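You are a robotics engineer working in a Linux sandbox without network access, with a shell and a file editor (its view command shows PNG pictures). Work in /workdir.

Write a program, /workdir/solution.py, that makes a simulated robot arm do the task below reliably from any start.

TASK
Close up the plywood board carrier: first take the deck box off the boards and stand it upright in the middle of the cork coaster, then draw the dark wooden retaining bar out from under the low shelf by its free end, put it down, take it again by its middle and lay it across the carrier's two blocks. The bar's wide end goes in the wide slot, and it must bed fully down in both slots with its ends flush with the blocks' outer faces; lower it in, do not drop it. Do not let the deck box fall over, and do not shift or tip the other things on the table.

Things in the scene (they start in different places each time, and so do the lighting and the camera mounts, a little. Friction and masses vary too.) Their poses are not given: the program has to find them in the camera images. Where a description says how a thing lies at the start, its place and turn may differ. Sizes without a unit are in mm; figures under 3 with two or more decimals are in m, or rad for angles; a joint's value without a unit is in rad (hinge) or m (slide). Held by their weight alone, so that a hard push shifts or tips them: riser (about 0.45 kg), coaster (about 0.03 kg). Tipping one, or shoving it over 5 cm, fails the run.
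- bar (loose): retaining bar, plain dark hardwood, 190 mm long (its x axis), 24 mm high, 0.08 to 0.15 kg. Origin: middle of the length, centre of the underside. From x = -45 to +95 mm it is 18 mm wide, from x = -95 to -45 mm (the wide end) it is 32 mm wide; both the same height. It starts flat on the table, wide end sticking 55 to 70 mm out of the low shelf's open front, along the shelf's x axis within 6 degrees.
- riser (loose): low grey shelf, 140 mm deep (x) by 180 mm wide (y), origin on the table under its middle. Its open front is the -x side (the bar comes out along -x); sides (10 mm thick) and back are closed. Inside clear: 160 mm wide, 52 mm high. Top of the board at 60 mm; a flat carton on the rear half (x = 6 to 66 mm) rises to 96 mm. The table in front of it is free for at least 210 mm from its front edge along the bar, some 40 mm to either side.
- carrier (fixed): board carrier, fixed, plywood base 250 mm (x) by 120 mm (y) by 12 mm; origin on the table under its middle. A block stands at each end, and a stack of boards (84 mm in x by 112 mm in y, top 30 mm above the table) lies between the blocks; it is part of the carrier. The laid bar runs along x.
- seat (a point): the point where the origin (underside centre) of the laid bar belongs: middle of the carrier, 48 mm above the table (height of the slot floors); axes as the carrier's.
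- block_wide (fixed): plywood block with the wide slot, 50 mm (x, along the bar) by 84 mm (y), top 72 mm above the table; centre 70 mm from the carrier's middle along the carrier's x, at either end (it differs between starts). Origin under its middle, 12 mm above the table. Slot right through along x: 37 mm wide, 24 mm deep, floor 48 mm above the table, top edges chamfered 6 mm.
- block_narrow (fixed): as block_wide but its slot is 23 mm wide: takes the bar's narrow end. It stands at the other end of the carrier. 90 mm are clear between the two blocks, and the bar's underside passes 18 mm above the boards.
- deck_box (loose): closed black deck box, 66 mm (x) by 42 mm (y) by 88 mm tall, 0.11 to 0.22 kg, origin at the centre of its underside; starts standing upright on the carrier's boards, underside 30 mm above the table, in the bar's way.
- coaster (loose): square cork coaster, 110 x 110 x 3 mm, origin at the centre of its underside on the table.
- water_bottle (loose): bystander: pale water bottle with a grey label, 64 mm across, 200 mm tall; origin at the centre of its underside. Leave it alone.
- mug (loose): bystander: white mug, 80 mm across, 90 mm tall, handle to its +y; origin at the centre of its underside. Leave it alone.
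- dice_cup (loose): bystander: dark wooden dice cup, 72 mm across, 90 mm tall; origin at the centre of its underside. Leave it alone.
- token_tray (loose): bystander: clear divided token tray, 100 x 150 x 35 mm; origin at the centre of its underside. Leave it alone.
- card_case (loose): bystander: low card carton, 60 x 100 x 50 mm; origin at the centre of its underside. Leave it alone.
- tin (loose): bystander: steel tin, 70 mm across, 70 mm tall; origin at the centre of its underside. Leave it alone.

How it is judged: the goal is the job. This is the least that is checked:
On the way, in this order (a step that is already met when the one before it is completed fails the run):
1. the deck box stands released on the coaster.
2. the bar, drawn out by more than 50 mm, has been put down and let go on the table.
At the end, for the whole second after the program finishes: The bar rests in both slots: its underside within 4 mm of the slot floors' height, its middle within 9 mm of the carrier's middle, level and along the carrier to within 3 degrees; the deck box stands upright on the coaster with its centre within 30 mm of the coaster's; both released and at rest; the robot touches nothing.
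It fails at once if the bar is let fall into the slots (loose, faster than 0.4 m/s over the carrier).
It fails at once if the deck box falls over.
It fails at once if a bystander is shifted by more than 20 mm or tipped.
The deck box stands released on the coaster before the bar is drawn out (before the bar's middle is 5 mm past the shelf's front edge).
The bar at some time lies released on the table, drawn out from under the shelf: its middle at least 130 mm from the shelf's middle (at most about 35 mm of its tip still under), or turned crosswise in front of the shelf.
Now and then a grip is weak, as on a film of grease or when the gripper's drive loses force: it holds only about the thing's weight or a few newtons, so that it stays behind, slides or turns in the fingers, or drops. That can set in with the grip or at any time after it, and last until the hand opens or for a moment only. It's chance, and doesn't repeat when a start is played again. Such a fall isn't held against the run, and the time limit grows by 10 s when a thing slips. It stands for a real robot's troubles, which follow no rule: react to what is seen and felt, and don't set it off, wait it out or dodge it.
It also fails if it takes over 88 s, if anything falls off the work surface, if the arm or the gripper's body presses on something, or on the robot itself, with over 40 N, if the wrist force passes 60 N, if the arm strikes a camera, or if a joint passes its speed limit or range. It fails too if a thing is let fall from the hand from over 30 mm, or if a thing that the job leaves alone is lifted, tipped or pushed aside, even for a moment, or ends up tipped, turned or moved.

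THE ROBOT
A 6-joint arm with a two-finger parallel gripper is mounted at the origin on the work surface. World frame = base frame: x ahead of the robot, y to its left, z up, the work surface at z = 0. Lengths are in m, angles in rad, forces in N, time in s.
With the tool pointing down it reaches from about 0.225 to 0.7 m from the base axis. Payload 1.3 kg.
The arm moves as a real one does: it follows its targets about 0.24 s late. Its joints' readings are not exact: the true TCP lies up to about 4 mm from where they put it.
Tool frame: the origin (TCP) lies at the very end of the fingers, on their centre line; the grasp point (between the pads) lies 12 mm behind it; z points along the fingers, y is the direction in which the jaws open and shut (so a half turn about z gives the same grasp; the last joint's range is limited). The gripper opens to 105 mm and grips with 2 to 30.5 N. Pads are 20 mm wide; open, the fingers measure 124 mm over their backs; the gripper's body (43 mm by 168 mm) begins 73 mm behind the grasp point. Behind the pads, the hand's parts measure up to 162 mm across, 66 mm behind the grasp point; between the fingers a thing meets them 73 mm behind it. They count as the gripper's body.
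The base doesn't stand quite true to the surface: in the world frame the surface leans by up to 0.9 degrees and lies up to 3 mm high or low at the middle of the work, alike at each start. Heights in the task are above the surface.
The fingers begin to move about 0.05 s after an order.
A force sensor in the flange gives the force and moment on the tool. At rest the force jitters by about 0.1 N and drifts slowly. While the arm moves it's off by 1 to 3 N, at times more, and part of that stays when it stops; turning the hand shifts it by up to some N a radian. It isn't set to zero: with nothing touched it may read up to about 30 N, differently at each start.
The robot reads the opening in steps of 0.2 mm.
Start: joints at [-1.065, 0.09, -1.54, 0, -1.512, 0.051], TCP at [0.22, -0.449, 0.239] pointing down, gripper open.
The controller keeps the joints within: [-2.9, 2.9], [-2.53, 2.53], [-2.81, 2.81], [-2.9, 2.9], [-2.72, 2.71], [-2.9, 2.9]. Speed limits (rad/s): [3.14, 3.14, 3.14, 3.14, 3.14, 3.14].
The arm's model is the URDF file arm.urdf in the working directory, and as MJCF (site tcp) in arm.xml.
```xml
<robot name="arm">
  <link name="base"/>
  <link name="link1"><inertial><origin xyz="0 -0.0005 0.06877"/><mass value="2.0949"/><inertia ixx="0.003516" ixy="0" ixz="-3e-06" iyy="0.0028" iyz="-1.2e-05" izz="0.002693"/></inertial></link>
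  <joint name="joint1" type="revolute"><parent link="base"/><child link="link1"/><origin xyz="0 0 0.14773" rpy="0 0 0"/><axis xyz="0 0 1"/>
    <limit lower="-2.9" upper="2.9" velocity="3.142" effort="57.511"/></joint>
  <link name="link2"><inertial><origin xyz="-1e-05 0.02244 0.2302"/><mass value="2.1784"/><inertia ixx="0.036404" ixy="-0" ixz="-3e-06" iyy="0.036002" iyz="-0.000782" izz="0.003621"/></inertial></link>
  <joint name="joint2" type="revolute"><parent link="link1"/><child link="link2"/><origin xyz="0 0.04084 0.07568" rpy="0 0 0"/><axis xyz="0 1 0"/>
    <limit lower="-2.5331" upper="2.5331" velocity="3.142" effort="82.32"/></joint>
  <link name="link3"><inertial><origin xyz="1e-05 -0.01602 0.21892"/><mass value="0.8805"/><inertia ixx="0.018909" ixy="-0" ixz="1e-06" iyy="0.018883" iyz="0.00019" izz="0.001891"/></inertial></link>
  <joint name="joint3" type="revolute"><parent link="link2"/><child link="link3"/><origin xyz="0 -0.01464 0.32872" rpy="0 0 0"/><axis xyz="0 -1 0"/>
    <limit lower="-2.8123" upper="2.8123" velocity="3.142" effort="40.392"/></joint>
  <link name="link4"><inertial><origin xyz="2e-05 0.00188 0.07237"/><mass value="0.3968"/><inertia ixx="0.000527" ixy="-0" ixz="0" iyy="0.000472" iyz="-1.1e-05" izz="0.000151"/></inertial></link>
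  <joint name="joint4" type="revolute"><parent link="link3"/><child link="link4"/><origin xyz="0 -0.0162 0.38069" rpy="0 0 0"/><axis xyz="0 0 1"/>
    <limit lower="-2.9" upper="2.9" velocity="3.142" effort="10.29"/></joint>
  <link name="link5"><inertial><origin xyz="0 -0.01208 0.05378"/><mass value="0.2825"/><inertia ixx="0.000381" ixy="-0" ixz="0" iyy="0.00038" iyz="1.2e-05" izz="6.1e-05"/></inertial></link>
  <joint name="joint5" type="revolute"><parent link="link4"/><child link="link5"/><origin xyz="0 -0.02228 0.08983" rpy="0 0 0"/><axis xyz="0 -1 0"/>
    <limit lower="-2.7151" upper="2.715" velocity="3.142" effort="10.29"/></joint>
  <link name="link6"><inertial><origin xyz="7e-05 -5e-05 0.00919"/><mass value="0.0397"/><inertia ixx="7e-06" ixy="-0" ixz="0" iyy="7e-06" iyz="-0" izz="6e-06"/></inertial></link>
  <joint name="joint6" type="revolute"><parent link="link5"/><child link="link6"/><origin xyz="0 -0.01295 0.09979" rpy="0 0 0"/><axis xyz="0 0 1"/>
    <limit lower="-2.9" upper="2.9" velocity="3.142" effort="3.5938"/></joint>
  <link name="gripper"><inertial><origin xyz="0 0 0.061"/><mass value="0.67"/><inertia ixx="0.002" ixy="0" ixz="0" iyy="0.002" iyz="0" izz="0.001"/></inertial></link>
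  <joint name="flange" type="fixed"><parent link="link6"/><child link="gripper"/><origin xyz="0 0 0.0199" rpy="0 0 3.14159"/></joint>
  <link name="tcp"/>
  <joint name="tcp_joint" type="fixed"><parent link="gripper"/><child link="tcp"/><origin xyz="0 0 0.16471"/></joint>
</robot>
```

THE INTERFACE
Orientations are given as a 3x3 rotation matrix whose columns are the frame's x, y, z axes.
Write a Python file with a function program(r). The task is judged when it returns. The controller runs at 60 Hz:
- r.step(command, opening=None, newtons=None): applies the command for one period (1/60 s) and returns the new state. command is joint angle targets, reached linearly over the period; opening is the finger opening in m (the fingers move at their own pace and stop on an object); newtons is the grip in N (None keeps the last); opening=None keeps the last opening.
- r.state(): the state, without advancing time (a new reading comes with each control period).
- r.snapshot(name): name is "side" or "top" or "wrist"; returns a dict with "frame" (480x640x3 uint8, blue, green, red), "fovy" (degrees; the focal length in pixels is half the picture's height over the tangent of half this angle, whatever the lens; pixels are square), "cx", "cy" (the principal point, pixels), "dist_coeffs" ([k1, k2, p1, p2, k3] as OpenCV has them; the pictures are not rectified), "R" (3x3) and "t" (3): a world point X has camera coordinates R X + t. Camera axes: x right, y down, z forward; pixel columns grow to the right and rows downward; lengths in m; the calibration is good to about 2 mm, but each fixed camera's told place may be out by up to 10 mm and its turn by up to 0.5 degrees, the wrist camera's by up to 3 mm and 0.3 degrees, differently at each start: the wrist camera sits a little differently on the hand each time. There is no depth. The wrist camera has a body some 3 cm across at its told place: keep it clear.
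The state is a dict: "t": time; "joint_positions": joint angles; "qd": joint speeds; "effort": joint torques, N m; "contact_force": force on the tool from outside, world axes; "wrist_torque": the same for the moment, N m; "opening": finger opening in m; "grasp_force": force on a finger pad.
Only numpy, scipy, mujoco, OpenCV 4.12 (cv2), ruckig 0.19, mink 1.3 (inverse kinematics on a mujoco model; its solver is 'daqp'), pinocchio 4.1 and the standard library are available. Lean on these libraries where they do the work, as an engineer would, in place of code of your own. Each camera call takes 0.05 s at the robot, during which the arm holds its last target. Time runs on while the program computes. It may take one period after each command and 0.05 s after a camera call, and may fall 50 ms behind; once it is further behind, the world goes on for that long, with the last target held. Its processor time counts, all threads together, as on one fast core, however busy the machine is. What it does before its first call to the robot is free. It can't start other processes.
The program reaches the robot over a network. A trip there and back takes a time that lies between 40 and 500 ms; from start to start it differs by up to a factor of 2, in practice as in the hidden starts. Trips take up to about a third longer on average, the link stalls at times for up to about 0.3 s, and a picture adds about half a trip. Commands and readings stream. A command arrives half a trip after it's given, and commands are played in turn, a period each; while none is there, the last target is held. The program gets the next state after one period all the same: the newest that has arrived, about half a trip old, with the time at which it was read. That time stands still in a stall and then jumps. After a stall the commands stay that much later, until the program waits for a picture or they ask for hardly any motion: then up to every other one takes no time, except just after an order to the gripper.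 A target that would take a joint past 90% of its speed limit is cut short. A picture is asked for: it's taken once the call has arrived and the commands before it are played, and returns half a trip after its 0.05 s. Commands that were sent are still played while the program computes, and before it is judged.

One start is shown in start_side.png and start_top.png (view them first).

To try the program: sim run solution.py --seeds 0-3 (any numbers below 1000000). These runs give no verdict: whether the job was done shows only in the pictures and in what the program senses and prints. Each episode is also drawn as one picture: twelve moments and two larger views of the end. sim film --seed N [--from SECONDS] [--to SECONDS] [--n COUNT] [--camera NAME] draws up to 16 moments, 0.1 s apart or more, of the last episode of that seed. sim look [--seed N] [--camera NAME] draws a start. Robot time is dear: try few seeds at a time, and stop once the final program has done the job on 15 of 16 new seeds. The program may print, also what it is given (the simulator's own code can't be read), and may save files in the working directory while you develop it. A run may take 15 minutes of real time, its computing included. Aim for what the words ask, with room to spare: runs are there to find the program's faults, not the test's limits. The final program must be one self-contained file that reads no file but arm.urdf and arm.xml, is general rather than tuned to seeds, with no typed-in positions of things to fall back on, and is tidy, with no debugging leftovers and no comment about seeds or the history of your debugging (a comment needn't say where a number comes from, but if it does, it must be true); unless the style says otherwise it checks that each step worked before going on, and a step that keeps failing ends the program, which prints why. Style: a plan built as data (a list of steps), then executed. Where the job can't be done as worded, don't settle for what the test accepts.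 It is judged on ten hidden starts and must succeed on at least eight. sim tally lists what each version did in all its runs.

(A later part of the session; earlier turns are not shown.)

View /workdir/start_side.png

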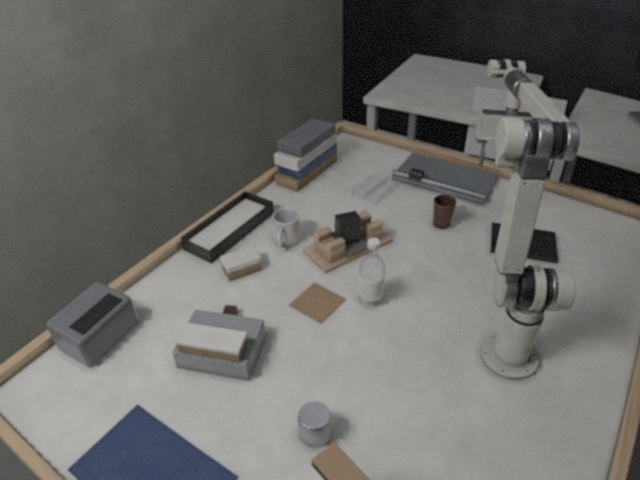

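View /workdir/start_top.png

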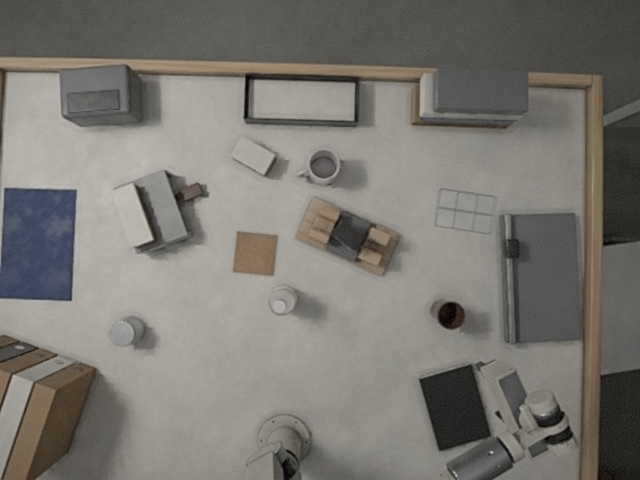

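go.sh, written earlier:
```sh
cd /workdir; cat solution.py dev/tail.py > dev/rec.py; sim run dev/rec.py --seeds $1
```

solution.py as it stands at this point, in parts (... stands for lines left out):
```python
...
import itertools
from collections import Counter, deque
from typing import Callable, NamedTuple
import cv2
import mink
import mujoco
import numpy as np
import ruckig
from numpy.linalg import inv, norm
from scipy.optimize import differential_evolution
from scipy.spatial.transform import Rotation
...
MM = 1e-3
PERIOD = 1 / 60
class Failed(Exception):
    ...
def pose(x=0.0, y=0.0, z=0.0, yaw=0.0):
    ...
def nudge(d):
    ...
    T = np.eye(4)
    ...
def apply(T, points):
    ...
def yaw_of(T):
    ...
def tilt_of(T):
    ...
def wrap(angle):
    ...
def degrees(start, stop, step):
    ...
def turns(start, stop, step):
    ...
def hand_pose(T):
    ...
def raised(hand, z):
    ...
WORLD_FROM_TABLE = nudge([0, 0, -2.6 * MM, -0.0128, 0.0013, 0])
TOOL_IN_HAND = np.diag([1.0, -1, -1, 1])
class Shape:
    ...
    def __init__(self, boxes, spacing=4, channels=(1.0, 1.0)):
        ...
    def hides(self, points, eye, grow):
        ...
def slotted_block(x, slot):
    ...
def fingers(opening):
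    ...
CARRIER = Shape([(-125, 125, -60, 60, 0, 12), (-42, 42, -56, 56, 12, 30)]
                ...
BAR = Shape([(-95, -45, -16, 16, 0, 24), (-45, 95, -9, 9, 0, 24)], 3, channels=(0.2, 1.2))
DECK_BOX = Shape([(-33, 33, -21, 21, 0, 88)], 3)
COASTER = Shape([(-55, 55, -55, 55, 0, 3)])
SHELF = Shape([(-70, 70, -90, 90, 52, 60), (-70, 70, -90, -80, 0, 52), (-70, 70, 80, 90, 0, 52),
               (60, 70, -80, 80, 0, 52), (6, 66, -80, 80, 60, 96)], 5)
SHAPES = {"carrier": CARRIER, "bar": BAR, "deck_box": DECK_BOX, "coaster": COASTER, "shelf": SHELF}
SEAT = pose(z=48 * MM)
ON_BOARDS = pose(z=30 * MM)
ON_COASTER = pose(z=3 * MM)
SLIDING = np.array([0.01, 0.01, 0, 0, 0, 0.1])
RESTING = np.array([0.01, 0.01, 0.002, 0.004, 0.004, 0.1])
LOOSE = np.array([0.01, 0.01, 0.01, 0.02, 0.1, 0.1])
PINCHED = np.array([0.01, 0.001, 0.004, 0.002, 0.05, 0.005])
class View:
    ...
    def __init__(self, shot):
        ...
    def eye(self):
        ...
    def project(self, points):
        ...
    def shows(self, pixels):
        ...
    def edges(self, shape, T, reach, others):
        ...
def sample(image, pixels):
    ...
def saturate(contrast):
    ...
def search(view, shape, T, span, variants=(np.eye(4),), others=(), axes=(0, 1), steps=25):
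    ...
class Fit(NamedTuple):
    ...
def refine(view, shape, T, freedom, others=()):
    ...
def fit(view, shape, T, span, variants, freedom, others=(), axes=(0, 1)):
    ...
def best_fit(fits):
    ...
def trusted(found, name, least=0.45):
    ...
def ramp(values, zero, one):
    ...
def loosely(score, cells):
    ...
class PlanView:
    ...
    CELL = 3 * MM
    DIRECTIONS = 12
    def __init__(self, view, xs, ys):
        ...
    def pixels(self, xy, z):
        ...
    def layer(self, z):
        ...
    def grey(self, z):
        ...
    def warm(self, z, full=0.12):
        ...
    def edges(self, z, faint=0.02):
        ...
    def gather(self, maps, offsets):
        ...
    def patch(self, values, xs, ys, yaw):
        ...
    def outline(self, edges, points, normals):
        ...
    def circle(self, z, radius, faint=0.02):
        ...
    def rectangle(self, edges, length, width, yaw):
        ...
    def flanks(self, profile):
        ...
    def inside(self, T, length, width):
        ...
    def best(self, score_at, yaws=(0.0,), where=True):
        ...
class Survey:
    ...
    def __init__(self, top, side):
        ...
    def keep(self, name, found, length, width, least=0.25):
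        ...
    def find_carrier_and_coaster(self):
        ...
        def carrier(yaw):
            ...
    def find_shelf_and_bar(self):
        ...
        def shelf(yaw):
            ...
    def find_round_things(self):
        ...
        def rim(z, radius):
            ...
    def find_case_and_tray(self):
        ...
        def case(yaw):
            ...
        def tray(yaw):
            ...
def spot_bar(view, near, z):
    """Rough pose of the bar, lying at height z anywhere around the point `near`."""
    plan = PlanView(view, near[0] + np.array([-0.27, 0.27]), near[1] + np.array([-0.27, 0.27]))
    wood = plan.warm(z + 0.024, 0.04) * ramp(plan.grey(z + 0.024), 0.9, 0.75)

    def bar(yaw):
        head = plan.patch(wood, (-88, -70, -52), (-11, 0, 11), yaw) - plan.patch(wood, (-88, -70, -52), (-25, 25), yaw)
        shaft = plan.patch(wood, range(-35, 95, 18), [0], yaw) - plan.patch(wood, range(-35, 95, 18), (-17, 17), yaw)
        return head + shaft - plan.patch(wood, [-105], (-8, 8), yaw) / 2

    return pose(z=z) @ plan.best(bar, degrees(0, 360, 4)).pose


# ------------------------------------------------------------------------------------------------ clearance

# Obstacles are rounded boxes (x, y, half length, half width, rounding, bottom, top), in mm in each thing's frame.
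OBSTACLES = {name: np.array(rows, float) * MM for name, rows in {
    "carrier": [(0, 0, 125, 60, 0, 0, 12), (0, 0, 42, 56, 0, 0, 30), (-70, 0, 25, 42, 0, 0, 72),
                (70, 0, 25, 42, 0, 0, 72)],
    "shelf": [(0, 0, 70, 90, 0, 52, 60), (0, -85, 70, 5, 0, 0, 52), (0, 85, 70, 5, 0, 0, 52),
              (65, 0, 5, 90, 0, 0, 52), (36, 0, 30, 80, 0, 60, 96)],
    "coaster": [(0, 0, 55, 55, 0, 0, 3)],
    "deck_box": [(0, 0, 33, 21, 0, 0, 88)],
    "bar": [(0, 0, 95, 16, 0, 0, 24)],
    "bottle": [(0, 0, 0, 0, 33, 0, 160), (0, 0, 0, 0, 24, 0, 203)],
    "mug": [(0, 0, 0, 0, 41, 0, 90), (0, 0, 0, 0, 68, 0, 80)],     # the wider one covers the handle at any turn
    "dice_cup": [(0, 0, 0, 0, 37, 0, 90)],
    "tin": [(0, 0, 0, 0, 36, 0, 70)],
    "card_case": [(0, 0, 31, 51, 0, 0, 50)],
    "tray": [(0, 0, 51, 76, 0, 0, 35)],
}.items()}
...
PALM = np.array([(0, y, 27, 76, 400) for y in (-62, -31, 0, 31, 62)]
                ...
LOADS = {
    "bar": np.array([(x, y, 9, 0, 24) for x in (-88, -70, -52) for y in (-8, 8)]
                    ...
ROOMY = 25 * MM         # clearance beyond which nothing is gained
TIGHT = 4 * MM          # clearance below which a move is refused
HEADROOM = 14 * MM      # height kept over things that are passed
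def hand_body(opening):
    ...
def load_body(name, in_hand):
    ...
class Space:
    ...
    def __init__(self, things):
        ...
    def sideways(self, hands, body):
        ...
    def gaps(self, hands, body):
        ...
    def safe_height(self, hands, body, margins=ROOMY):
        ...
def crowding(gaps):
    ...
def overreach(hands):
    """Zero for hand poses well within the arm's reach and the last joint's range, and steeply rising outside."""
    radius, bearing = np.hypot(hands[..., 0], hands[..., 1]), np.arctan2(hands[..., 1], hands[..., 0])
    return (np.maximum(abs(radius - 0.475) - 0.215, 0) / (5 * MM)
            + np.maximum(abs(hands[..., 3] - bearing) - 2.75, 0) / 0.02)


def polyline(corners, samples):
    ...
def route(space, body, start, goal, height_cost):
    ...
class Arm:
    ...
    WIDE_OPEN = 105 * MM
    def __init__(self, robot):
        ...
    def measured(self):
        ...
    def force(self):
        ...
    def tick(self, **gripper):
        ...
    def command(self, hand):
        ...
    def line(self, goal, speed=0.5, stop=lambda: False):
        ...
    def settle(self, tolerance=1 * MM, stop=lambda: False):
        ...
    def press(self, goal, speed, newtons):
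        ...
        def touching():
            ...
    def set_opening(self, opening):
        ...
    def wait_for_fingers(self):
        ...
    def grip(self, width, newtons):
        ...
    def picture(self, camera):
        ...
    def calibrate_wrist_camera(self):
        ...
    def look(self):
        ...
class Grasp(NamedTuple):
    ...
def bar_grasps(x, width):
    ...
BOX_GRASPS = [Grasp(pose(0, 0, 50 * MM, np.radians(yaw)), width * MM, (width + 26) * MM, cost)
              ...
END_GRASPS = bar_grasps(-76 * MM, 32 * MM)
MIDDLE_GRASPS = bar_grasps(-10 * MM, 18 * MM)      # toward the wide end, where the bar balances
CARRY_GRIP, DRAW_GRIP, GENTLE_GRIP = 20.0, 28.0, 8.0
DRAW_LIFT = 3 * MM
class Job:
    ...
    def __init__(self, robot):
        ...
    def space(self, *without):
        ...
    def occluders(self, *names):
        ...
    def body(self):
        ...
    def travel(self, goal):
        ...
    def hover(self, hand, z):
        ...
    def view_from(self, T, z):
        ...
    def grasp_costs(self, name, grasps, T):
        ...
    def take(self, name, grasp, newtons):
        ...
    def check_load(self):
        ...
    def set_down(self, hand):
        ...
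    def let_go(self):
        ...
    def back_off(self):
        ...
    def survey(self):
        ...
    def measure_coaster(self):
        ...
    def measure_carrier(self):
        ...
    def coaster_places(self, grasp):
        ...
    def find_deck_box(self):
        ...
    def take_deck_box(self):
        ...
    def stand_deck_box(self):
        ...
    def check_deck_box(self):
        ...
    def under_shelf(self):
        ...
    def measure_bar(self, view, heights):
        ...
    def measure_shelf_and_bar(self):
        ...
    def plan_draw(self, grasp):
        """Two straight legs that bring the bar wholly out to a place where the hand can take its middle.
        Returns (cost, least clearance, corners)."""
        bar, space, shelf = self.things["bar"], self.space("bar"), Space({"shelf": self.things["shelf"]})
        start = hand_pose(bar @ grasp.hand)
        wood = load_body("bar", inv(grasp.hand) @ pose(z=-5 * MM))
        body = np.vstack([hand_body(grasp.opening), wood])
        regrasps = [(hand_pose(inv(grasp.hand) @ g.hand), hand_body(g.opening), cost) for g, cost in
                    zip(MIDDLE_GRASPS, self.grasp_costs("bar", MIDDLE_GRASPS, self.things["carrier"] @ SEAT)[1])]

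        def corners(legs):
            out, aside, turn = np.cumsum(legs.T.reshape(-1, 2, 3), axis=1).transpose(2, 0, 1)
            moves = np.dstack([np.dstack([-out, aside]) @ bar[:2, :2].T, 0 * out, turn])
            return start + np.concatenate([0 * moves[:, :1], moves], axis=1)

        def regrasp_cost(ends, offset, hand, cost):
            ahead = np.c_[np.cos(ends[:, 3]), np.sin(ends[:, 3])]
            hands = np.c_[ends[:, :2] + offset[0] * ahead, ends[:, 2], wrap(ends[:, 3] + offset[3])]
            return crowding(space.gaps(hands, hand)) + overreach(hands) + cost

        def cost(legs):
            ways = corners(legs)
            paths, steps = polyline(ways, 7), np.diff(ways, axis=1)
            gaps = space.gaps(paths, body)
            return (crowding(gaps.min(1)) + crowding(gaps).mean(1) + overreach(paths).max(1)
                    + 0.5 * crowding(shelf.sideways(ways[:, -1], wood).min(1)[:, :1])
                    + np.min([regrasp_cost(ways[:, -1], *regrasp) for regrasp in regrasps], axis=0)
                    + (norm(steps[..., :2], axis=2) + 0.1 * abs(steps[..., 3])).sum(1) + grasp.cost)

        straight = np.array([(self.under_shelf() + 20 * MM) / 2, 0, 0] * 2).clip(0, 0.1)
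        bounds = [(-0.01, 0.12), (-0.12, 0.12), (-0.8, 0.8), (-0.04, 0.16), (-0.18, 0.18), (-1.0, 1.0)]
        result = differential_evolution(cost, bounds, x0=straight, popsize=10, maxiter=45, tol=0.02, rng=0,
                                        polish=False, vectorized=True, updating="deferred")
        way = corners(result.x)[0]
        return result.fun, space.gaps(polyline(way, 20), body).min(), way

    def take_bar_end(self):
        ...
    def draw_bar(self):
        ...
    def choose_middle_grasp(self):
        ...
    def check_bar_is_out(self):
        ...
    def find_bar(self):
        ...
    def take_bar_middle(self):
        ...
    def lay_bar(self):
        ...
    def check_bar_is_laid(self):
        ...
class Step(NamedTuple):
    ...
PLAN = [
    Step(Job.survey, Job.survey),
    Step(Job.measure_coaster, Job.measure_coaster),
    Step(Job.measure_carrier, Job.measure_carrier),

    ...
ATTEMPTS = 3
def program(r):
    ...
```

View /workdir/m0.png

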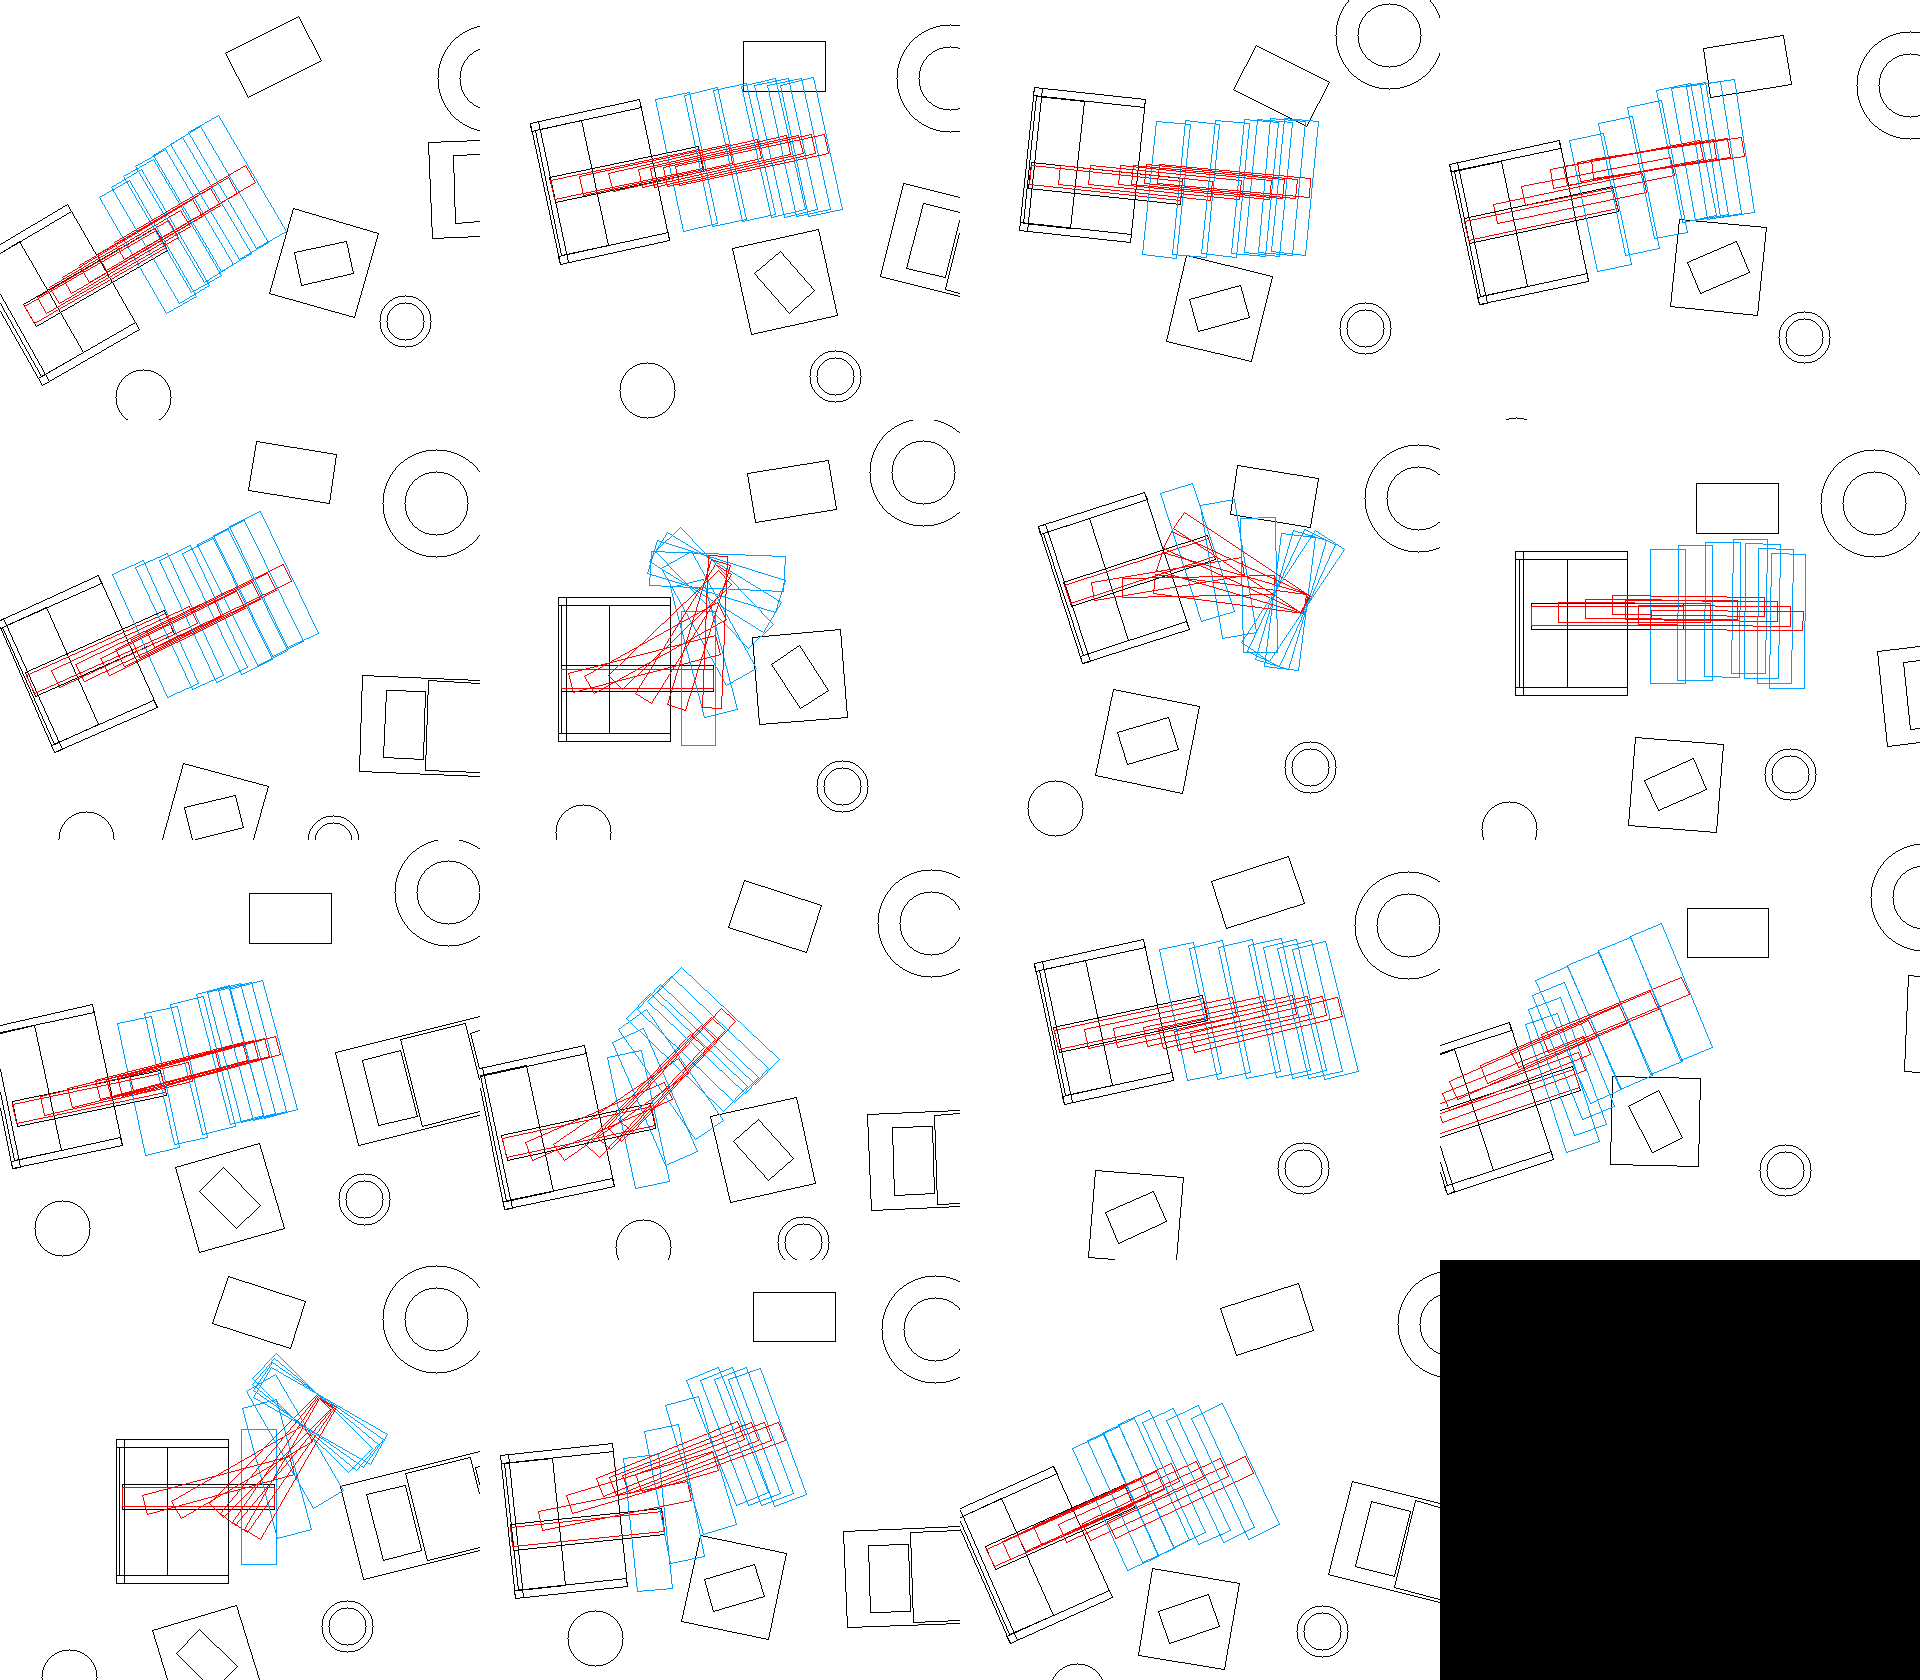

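```bash
cd /workdir; python - <<'E'
s=open('solution.py').read()
s=s.replace('''(0, 85, 70, 5, 0, 0, 52),
              (65, 0, 5, 90, 0, 0, 52), (36, 0, 30, 80, 0, 60, 96)],''','''(0, 85, 70, 5, 0, 0, 52),
              (36, 0, 30, 80, 0, 60, 96)],''')
s=s.replace("abs(radius - 0.475) - 0.215, 0) / (5 * MM)","abs(radius - 0.48) - 0.22, 0) / (20 * MM)")
s=s.replace("bounds = [(-0.01, 0.12), (-0.12","bounds = [(0.025, 0.12), (-0.12")
s=s.replace("0, 0] * 2).clip(0, 0.1)","0, 0] * 2).clip([0.03, 0, 0] * 2, 0.1)")
s=s.replace("+ (norm(steps[..., :2], axis=2) + 0.1 * abs(steps[..., 3])).sum(1) + grasp.cost)","+ (norm(steps[..., :2], axis=2) + 0.15 * abs(steps[..., 3])).sum(1) + grasp.cost)")
s=s.replace("maxiter=45","maxiter=60")
open('solution.py','w').write(s)
E
python dev/t7.py; bash dev/go.sh 0
```

```text
0.14 31.5 t0.60 under -24 [74. 74.] [  73.  -93.    0.   -0.   86. -109.    0.   -0.] place 0.00
0.16 24.5 t0.53 under -24 [34. 34.] [   6.  -99.    0.   -0.   22. -156.    0.   -0.] place 0.00
0.16 26.6 t0.60 under -25 [32. 32.] [   6.  -43.    0.   -0.   -6. -161.    0.   -0.] place 0.00
0.17 23.9 t0.67 under -25 [35. 35.] [  36.  -56.    0.    0.   65. -154.    0.    0.] place 0.00
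0.16 27.0 t0.53 under -25 [67. 67.] [  40.  -90.    0.   -0.   66. -146.    0.   -0.] place 0.00
0.66 14.4 t0.91 under -31 [24. 24.] [ 98. -25.   0.  32. 153. -39.   0.  78.] place 0.00
0.73 24.8 t0.47 under -23 [60. 60.] [ -28.  -56.    0.   -9.  -65. -173.    0.  -23.] place 0.00
0.15 34.6 t0.32 under -24 [59. 59.] [   5. -100.    0.   -0.    9. -148.    0.   -1.] place 0.00
0.15 32.8 t0.42 under -25 [37. 37.] [  29. -116.    0.    0.   36. -147.    0.    0.] place 0.00
0.20 24.5 t0.65 under -25 [46. 46.] [  63.  -48.    0.    7.  121. -128.    0.    7.] place 0.00
0.16 27.3 t0.49 under -23 [46. 46.] [  20.  -58.    0.   -0.   46. -153.    0.   -0.] place 0.00
0.22 23.8 t0.64 under -24 [24. 24.] [  64.  -14.    0.    8.  119. -126.    0.    8.] place 0.00
0.29 24.1 t0.54 under -24 [25. 25.] [ 73. -43.   0.  39.  86. -42.   0.  74.] place 0.00
0.19 23.1 t0.62 under -24 [35. 35.] [  51.  -45.    0.    0.   72. -157.    0.   -0.] place 0.00
0.15 41.1 t0.43 under -24 [69. 69.] [  27.  -49.    0.   -0.   62. -132.    0.    0.] place 0.00
seed 0: ran (42.07 s, 3.12 s of it while the program computed)
  peaks (forces smoothed over 0.04 s; joint_speed as a share of its limit): {'wrist_N': 8.45, 'joint_speed': 0.6}
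  printed:
            fit gripper 0.52 [-1.8 -1.1  2.3] yaw 0.0 tilt 0.0
      0.5 s  survey: done
            fit coaster 0.96 [358.3 293.7  -0.7] yaw 6.5 tilt 0.0
      5.1 s  measure coaster: done
            fit deck box 0.83 [ 447.5 -250.7   28.7] yaw 73.9 tilt 0.3
            fit carrier 0.73 [ 457.2 -247.8   -1.5] yaw 67.3 tilt 0.5
      7.6 s  measure carrier: done
            fit deck box 0.80 [ 446.9 -250.5   28.7] yaw 74.1 tilt 0.3
     11.7 s  take deck box: done
            press True z 51.5 goal 49.3 [-0.7 -0.8  4.1]
     17.4 s  stand deck box: done
            fit deck box 0.61 [358.3 292.8   2.3] yaw 69.9 tilt 0.0
     18.9 s  check deck box: done
            fit shelf 0.77 [579.8 417.9  -0.8] yaw 96.6 tilt 0.1
            fit bar 0.69 [567.  382.6  -0.8] yaw 99.0 tilt 0.0
     20.7 s  measure shelf and bar: done
            draw cost 0.16 clear 27.2 cpu 0.39 [  13.4  -48.6    0.     0.4   24.2 -157.     0.     0.4]
     23.6 s  take bar end: done
            press True z 9.2 goal 3.2 [-0.6 -0.4  3.8]
     27.9 s  draw bar: done
            fit bar 0.77 [593.8 227.7   2.2] yaw 99.6 tilt 0.0
     30.1 s  check bar is out: done
     32.8 s  take bar middle: done
            fit bar 0.76 [ 456.4 -248.5   83.2] yaw 67.3 tilt 0.7
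            in hand [ -9.2   0.1 -10.7] yaw 180.0 tilt 0.7
            fit carrier 0.70 [ 455.7 -247.9   -0.5] yaw 67.3 tilt 0.7
            press True z 58.4 goal 55.2 [-1.   0.6  4.1]
     38.6 s  lay bar: done
            fit carrier 0.74 [ 456.8 -247.6   -1.3] yaw 67.3 tilt 0.6
            fit bar 0.65 [ 457.4 -249.1   48.5] yaw 67.6 tilt 0.9
    the bar lies [-0.8 -1.7  1.8] mm from its seat, tilted 0.9 degrees
     40.5 s  check bar is laid: done
    log data/r_24694_10259.pkl
seed 0 drawn, picture: /workdir/pics/film_17_0.png
1 run
```

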